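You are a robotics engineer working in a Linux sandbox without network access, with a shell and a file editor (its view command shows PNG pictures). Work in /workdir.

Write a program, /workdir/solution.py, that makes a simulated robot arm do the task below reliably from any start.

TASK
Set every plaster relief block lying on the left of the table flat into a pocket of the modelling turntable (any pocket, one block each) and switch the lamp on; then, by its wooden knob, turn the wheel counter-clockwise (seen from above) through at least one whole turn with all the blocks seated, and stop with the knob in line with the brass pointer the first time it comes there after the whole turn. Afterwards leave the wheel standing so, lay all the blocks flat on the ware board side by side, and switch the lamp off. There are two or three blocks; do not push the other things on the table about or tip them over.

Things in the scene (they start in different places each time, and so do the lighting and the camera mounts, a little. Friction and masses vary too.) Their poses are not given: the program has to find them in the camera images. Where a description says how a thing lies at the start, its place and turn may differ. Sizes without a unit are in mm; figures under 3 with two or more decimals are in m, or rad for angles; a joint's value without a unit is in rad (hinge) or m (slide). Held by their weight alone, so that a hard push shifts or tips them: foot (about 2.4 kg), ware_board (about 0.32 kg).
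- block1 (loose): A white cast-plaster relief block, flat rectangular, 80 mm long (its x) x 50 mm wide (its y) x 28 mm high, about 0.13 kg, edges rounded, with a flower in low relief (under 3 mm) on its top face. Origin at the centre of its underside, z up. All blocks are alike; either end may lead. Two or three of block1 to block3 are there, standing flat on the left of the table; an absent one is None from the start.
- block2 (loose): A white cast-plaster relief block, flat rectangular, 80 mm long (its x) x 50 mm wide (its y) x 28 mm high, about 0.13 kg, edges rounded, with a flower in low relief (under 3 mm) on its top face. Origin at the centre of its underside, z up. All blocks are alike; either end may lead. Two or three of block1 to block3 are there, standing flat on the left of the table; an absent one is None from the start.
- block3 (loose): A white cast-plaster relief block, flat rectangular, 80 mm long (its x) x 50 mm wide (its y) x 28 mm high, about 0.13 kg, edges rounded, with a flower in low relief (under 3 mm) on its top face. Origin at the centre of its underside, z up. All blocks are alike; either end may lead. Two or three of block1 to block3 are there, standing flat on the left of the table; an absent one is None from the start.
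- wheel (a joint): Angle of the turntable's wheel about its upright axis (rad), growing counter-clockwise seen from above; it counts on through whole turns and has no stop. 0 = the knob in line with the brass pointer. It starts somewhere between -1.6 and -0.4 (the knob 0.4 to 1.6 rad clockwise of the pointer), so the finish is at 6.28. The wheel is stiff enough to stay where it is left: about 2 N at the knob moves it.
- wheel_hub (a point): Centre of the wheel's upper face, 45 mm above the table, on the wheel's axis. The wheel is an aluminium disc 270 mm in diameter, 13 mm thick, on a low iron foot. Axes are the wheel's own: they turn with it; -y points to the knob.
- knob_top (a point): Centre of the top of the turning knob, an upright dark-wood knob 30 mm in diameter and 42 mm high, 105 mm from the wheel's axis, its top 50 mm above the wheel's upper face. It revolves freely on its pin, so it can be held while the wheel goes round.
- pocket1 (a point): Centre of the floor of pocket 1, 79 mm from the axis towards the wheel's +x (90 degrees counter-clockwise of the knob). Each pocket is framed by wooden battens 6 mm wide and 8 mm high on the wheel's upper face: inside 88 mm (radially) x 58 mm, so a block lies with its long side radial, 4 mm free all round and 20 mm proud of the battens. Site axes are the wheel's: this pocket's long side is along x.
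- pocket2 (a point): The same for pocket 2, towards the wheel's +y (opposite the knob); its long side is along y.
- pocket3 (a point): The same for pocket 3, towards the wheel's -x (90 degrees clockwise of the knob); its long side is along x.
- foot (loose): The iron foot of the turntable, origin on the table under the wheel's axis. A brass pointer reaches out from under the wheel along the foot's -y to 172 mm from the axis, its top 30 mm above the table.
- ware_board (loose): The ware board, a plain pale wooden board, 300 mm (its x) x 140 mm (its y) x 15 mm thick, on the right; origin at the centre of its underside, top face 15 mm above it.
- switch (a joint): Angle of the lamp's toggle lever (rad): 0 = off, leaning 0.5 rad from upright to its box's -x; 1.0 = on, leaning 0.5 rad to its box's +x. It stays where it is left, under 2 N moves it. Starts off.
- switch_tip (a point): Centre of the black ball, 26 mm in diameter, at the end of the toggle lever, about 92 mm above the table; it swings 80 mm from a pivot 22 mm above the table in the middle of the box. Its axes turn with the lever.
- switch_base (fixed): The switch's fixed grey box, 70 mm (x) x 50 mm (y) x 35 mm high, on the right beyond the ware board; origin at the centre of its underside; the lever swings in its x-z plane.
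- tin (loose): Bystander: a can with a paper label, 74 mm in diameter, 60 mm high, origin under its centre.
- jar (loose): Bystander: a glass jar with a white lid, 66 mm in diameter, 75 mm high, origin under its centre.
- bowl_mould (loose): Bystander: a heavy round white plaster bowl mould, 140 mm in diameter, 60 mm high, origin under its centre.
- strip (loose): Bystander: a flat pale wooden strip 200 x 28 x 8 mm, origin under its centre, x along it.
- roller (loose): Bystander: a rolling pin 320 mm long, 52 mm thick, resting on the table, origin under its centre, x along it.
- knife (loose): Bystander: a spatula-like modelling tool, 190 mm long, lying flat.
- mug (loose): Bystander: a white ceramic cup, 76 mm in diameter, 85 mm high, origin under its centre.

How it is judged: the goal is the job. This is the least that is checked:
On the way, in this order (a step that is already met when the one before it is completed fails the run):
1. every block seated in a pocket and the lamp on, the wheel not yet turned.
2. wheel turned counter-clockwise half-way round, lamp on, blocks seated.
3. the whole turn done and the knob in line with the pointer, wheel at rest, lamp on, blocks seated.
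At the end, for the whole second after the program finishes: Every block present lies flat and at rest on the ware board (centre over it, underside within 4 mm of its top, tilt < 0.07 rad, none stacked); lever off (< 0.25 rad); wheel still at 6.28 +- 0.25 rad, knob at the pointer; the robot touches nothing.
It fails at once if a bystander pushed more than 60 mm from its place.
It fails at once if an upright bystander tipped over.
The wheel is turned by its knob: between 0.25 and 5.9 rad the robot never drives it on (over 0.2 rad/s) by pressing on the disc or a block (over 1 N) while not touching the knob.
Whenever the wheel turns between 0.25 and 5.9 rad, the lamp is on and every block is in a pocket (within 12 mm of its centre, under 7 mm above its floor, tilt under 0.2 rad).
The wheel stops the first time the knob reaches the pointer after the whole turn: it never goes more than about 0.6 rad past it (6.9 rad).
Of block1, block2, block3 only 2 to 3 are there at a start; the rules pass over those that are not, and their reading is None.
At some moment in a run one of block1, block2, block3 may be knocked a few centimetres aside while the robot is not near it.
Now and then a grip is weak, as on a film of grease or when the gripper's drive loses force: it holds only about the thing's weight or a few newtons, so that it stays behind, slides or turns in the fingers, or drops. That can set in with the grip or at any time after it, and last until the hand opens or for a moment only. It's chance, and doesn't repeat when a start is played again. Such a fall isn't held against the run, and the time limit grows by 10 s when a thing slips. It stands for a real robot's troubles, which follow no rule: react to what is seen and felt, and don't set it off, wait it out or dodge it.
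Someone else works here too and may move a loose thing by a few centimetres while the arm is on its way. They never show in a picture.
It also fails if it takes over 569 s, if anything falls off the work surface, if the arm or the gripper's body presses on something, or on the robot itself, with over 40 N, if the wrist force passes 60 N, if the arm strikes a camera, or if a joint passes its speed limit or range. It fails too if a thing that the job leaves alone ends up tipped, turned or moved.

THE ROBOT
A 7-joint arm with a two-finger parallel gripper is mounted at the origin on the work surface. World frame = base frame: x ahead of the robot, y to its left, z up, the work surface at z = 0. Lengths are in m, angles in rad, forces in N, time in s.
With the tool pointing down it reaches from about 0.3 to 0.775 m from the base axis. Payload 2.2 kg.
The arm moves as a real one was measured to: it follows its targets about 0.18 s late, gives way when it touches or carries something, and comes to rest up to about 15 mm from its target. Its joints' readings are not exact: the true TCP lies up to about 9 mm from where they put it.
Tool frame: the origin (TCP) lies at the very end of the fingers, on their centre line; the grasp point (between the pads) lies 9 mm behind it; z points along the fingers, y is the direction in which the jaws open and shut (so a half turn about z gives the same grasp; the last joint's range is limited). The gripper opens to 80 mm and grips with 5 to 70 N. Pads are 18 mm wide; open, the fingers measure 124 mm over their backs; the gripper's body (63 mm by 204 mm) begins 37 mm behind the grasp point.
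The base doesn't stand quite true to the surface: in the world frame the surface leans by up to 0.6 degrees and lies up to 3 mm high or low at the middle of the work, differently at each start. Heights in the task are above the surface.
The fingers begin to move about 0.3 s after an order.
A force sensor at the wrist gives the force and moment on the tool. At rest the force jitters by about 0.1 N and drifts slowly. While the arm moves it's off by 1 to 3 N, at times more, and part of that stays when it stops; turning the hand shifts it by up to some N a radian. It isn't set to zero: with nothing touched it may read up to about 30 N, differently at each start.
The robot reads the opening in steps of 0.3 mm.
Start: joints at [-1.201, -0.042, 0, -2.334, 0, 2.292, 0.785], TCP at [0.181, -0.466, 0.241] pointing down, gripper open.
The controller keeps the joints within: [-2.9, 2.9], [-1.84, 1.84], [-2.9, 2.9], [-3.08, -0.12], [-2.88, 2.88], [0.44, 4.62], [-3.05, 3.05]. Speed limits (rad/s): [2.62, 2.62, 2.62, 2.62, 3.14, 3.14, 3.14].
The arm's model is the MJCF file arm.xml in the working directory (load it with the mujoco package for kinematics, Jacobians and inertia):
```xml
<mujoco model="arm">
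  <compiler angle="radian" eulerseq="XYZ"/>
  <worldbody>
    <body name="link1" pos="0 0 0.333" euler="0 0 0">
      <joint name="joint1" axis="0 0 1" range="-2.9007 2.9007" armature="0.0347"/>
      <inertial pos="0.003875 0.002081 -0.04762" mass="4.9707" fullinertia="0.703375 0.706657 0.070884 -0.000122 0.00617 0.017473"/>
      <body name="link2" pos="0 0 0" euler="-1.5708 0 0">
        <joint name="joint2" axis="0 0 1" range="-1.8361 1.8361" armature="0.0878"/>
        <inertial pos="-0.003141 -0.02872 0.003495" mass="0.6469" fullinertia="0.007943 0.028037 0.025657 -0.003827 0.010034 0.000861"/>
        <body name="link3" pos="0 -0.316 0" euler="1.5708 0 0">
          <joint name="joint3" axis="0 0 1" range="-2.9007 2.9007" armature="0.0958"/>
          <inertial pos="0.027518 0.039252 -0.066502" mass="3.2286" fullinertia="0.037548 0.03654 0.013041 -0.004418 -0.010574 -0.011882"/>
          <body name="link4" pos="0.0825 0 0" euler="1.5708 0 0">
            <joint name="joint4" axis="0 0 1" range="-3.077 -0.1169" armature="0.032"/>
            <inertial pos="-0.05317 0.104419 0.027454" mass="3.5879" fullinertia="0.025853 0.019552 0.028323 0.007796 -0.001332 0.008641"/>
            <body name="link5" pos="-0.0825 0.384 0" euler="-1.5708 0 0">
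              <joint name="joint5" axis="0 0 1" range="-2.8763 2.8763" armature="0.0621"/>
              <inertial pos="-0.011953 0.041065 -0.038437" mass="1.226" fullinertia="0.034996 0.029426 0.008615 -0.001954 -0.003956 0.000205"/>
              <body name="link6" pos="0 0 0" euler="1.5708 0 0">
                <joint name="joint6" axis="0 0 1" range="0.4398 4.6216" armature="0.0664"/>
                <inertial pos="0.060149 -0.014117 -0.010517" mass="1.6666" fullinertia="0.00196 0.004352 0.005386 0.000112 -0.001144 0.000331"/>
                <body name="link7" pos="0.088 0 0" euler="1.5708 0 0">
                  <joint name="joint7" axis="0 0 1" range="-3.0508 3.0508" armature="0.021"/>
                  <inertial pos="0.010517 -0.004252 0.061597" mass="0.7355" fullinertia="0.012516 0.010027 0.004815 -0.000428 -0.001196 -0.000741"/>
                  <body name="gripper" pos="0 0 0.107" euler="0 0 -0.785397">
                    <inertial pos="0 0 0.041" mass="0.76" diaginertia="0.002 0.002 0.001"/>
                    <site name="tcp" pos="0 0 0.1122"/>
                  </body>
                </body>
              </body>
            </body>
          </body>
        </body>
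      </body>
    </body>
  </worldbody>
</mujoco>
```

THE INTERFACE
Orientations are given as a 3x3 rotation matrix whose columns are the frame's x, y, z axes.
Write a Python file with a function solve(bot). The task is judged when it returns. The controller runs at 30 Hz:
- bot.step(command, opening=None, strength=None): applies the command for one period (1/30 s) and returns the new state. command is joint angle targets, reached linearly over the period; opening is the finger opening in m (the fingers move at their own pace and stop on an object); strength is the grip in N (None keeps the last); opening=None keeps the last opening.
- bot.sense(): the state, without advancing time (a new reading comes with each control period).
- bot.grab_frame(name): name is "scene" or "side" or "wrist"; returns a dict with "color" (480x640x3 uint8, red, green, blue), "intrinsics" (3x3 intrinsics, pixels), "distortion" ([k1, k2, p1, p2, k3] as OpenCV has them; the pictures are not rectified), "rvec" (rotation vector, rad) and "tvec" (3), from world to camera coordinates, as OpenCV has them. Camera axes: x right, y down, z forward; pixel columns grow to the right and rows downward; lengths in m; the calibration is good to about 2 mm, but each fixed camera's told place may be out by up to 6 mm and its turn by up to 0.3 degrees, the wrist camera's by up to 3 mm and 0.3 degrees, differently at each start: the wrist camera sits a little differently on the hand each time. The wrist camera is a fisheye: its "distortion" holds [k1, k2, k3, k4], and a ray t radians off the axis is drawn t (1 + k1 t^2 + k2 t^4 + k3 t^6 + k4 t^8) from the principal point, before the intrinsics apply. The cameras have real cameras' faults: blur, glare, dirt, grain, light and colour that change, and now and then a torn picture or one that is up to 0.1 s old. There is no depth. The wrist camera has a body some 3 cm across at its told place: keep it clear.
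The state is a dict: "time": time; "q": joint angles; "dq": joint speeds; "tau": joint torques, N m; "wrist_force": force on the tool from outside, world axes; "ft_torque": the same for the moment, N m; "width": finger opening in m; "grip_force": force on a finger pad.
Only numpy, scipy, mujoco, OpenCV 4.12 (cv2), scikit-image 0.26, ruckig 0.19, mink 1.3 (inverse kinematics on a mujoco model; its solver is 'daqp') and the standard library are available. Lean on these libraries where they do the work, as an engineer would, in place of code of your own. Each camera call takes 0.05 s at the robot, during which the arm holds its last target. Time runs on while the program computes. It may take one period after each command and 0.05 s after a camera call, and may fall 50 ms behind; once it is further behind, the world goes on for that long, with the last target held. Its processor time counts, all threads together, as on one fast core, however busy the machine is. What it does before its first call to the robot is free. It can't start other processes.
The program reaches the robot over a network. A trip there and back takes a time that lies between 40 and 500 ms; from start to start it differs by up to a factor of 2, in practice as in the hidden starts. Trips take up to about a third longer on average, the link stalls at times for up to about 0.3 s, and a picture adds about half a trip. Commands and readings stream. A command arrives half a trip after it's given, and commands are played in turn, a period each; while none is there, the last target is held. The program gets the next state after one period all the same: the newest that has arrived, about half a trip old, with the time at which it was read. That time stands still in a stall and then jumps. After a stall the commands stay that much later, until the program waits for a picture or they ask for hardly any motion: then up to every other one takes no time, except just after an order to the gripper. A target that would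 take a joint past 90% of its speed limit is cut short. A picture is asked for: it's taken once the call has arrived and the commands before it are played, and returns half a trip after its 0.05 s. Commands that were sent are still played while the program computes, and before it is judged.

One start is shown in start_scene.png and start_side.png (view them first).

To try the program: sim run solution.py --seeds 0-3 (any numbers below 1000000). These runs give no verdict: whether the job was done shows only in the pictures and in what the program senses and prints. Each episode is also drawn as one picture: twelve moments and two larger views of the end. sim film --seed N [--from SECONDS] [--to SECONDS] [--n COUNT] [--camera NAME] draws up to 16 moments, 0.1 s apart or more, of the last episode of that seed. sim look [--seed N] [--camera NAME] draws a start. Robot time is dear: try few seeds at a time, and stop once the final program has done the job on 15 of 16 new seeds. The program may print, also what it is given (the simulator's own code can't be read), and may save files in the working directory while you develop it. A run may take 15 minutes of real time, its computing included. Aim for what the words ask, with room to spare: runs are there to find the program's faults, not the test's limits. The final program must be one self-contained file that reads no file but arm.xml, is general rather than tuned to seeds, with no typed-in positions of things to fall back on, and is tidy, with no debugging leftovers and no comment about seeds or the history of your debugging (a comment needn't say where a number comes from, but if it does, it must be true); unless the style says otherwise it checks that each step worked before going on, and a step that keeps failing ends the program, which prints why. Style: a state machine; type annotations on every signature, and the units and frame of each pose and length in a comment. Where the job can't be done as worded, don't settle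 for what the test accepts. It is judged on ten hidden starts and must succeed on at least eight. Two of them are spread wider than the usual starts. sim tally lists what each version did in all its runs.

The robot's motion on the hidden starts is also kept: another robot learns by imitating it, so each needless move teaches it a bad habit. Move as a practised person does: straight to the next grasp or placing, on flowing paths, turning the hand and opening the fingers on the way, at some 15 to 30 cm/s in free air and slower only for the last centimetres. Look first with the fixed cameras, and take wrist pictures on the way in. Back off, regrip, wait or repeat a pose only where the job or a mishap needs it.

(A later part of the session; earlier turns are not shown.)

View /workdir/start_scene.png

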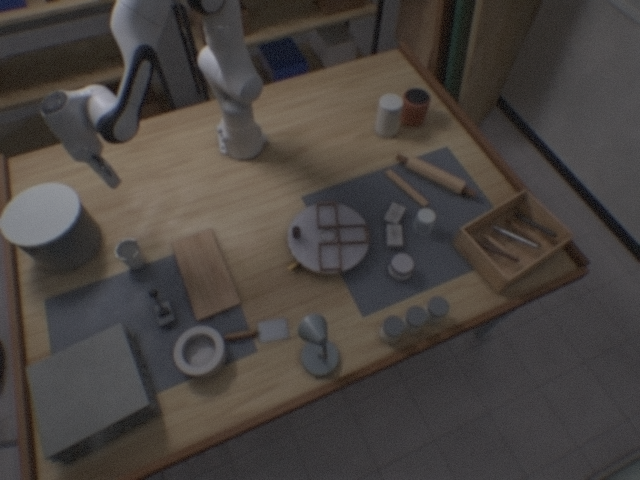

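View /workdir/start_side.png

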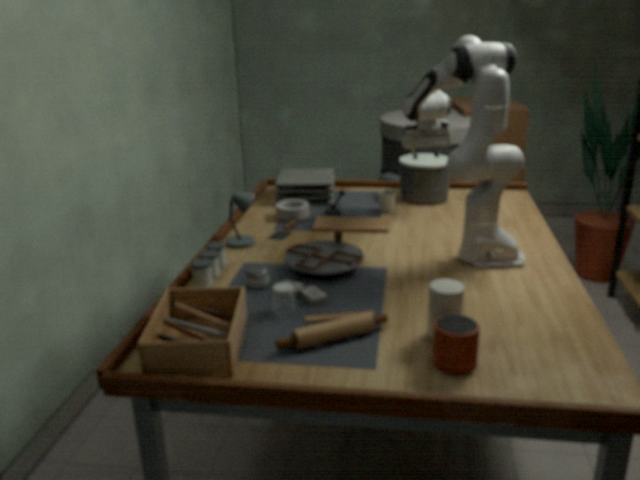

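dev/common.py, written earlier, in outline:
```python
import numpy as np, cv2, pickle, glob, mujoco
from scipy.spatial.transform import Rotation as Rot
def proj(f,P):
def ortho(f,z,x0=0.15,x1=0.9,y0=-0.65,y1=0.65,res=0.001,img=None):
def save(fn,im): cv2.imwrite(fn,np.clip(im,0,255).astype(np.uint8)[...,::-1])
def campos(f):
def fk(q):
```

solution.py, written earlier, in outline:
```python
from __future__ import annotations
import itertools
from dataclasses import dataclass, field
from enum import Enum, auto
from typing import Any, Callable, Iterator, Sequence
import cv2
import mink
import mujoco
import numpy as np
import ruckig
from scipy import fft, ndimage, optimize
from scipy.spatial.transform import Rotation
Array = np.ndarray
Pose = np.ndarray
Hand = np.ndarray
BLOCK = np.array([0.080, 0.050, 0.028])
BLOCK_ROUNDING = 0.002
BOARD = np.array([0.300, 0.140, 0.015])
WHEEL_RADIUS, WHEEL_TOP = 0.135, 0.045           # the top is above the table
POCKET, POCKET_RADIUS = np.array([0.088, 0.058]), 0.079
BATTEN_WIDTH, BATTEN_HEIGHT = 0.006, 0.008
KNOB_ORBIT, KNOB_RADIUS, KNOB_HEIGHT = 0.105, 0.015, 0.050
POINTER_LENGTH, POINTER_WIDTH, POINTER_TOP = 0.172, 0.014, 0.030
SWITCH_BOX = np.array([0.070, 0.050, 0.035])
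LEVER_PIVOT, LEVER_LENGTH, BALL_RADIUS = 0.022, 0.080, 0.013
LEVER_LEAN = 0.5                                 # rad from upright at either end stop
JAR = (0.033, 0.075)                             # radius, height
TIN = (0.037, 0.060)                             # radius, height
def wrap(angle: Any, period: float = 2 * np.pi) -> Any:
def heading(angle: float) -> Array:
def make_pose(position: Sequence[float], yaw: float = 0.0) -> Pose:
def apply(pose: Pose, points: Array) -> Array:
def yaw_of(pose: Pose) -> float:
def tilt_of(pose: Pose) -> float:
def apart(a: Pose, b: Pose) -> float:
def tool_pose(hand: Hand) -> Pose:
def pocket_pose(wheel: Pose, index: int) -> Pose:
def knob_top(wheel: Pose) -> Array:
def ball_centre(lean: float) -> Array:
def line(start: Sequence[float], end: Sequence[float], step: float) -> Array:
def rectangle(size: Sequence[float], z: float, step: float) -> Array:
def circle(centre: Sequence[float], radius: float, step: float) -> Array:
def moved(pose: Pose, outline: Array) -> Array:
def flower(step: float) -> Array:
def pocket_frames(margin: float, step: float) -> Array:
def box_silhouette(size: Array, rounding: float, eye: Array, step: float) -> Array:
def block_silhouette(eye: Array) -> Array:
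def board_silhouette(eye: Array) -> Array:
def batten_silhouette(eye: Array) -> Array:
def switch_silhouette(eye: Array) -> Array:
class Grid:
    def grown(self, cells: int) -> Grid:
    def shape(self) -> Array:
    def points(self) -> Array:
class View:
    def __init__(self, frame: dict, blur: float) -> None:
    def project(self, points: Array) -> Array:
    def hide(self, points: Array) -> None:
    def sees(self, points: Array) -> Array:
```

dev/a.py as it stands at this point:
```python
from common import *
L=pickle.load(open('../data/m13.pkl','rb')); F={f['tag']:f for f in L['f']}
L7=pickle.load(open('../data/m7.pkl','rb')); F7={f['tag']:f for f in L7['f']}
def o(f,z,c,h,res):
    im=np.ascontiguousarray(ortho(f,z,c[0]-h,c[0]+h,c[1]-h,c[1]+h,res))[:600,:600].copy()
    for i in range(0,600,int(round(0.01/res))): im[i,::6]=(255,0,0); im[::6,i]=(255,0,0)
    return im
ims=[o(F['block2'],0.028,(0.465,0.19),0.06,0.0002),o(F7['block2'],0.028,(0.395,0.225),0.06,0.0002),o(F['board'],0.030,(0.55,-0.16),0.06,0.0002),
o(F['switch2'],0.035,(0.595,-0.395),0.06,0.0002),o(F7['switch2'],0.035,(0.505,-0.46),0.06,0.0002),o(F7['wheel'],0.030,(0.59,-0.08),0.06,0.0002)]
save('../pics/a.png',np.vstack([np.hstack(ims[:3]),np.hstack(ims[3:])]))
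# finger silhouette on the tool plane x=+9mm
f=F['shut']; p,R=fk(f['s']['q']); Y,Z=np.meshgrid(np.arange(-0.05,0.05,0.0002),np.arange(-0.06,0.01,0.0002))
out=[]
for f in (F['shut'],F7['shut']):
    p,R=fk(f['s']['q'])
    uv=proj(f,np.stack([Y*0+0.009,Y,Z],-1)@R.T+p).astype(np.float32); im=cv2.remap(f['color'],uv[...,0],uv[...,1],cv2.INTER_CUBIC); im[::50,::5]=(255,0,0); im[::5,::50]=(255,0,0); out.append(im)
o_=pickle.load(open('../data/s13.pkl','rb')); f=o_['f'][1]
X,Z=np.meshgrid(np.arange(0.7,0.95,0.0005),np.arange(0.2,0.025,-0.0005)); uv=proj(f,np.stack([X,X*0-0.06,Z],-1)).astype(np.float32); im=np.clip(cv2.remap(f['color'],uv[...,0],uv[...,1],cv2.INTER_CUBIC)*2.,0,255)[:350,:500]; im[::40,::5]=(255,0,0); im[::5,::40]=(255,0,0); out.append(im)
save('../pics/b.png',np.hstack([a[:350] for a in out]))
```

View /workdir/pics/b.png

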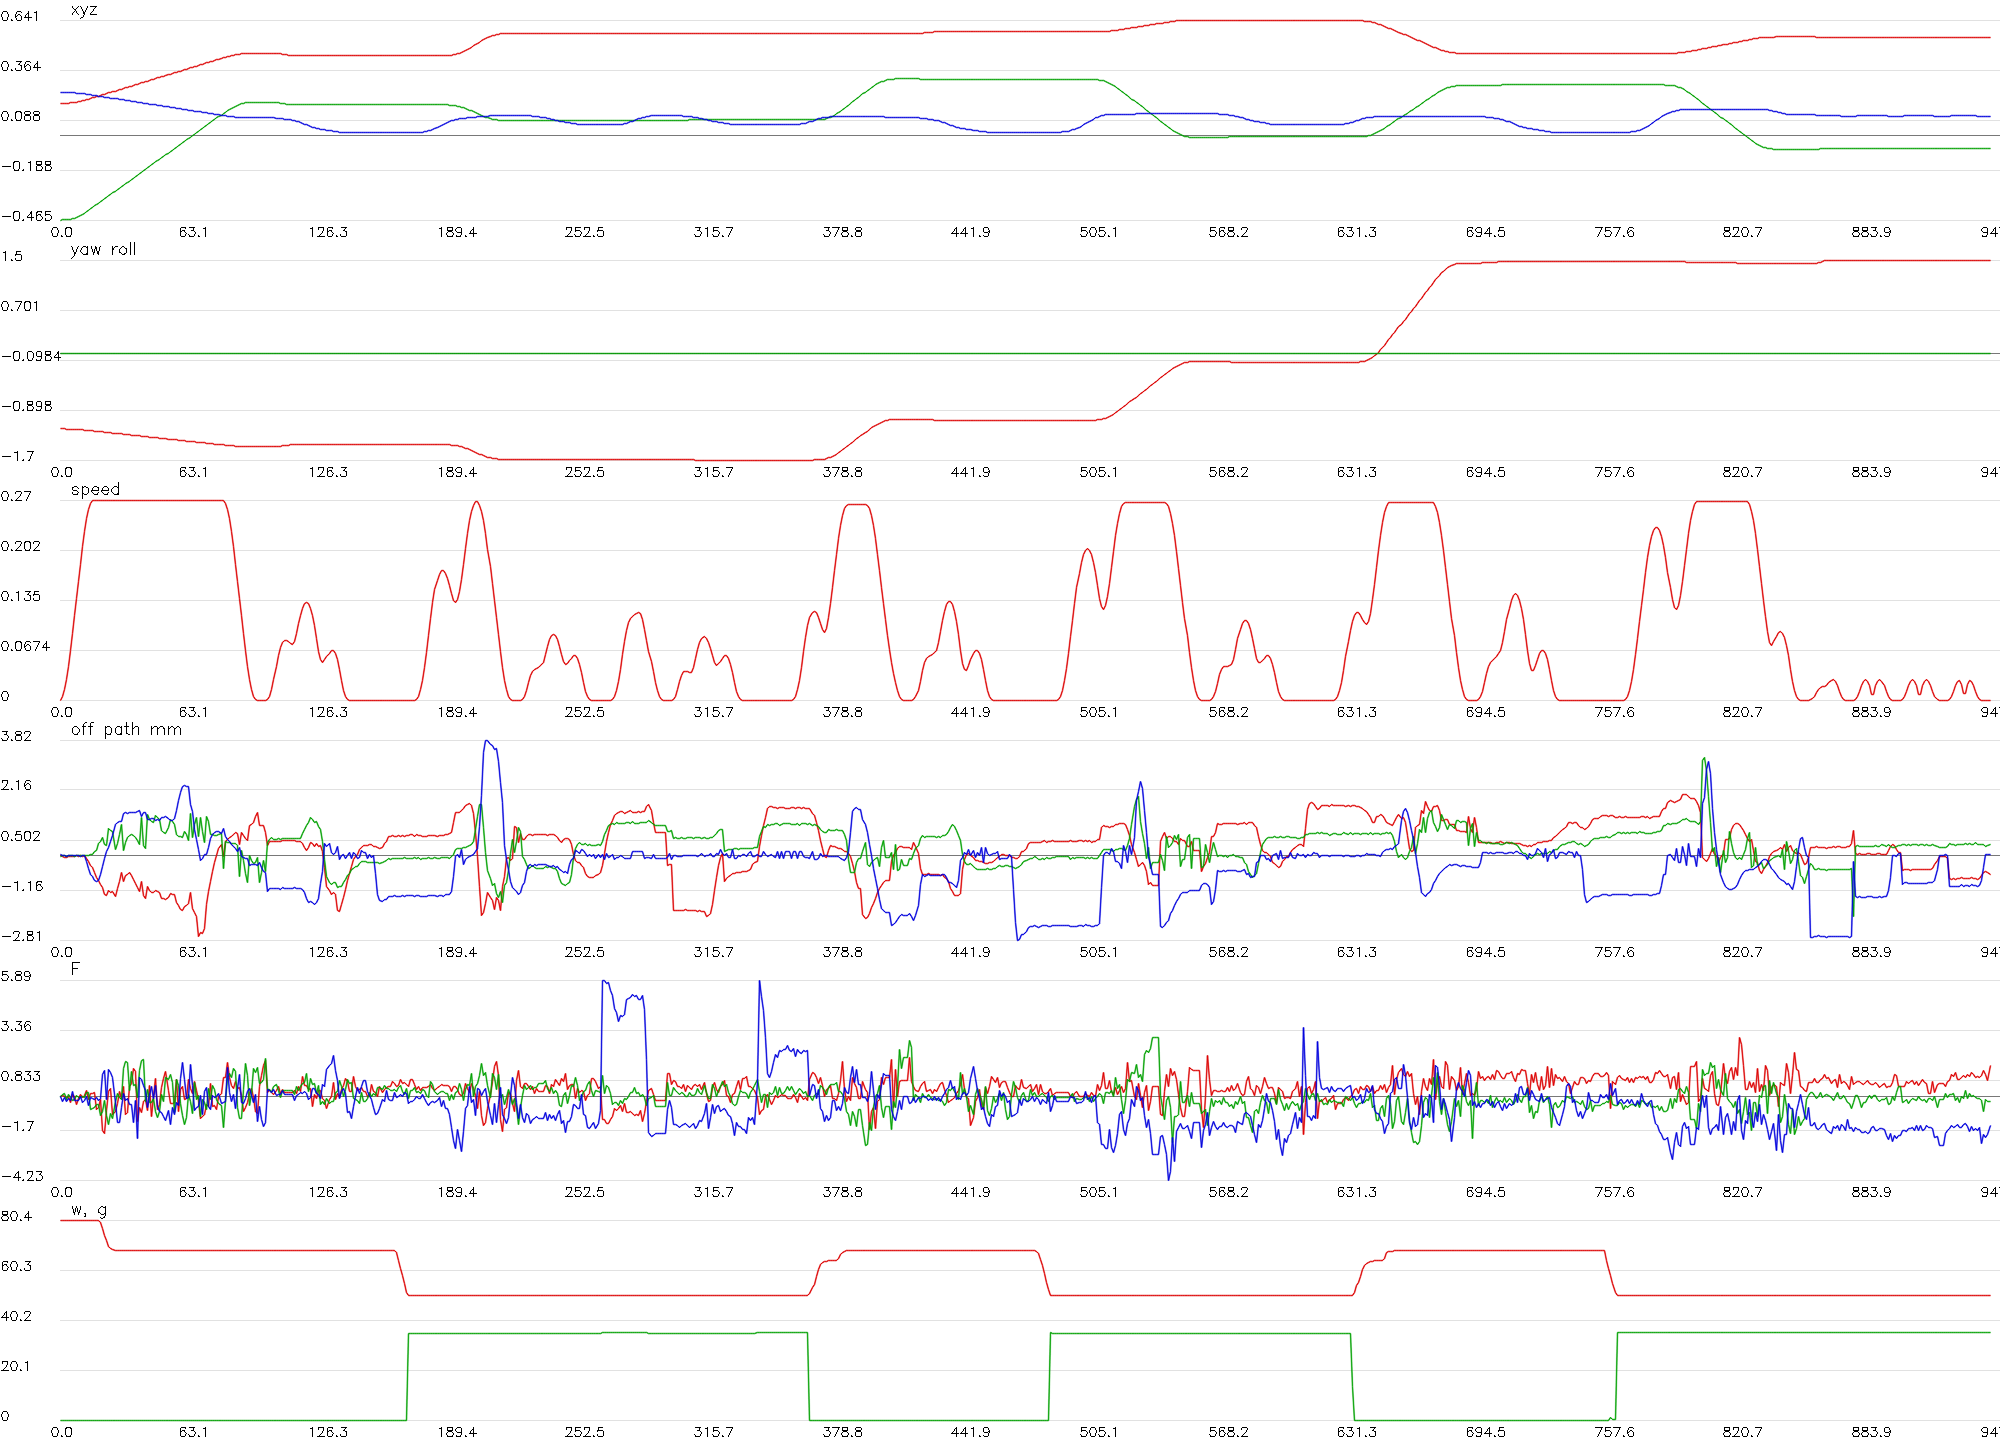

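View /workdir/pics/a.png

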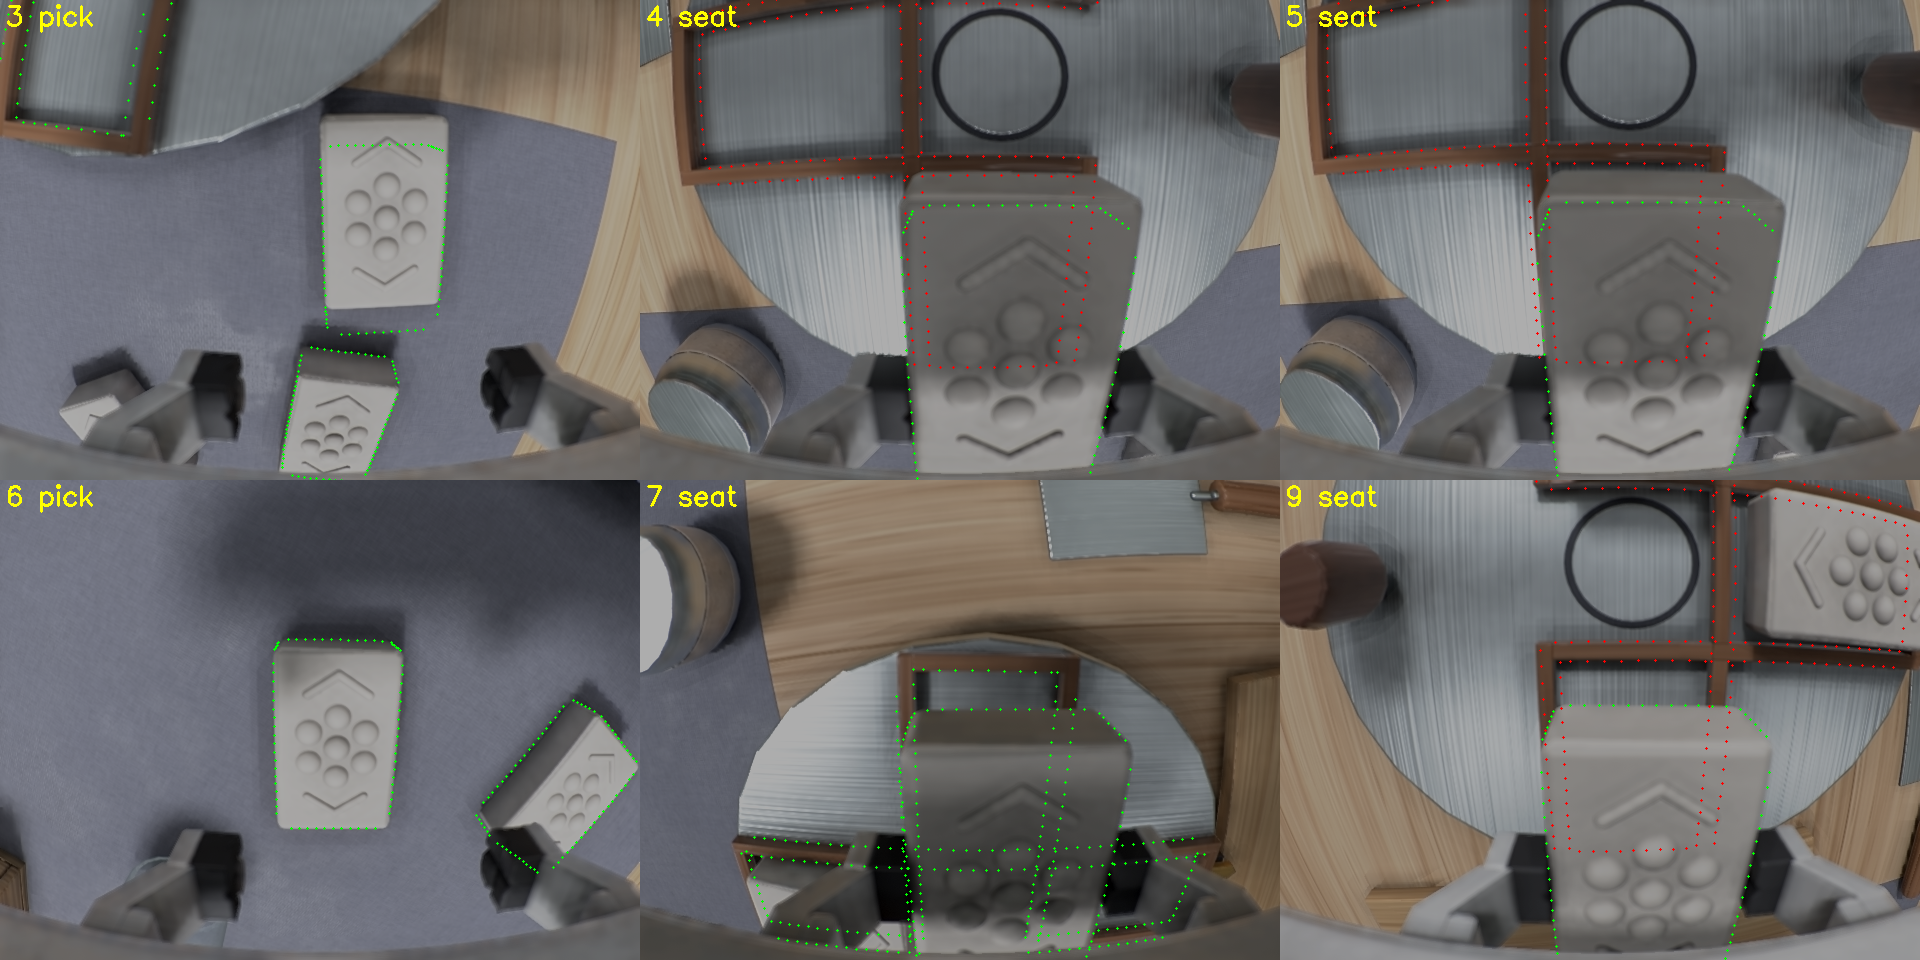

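```bash
cd /workdir/dev; cat > a.py <<'E'
from common import *
import sys; sys.path.insert(0,'/workdir'); import solution as S
L=pickle.load(open('/workdir/data/r13.pkl','rb')); out=[]
for i,(x0,y0) in ((4,(20,0)),(9,(240,20))):
    f=L['f'][i]; v=S.View(f,.8); n,p,sup=f['fits'][-1]; row=[]
    b=v.image[...,0]-v.image[...,2]
    for im in (f['color']*1.5,np.repeat((b*250+80)[...,None],3,2)):
        im=np.ascontiguousarray(np.clip(cv2.resize(im[y0:y0+220,x0:x0+320].astype(np.float32),None,fx=3,fy=3,interpolation=cv2.INTER_CUBIC),0,255).astype(np.uint8))
        for u in v.project(S.apply(p,getattr(S,n)(S.apply(np.linalg.inv(p),v.eye))[:,:3])): cv2.circle(im,tuple(np.round((u-[x0,y0])*3+1).astype(int)),1,(0,255,0),-1)
        row.append(im)
    out.append(np.hstack(row))
save('../pics/a.png',np.vstack(out))
E
python a.py
```

View /workdir/pics/a.png

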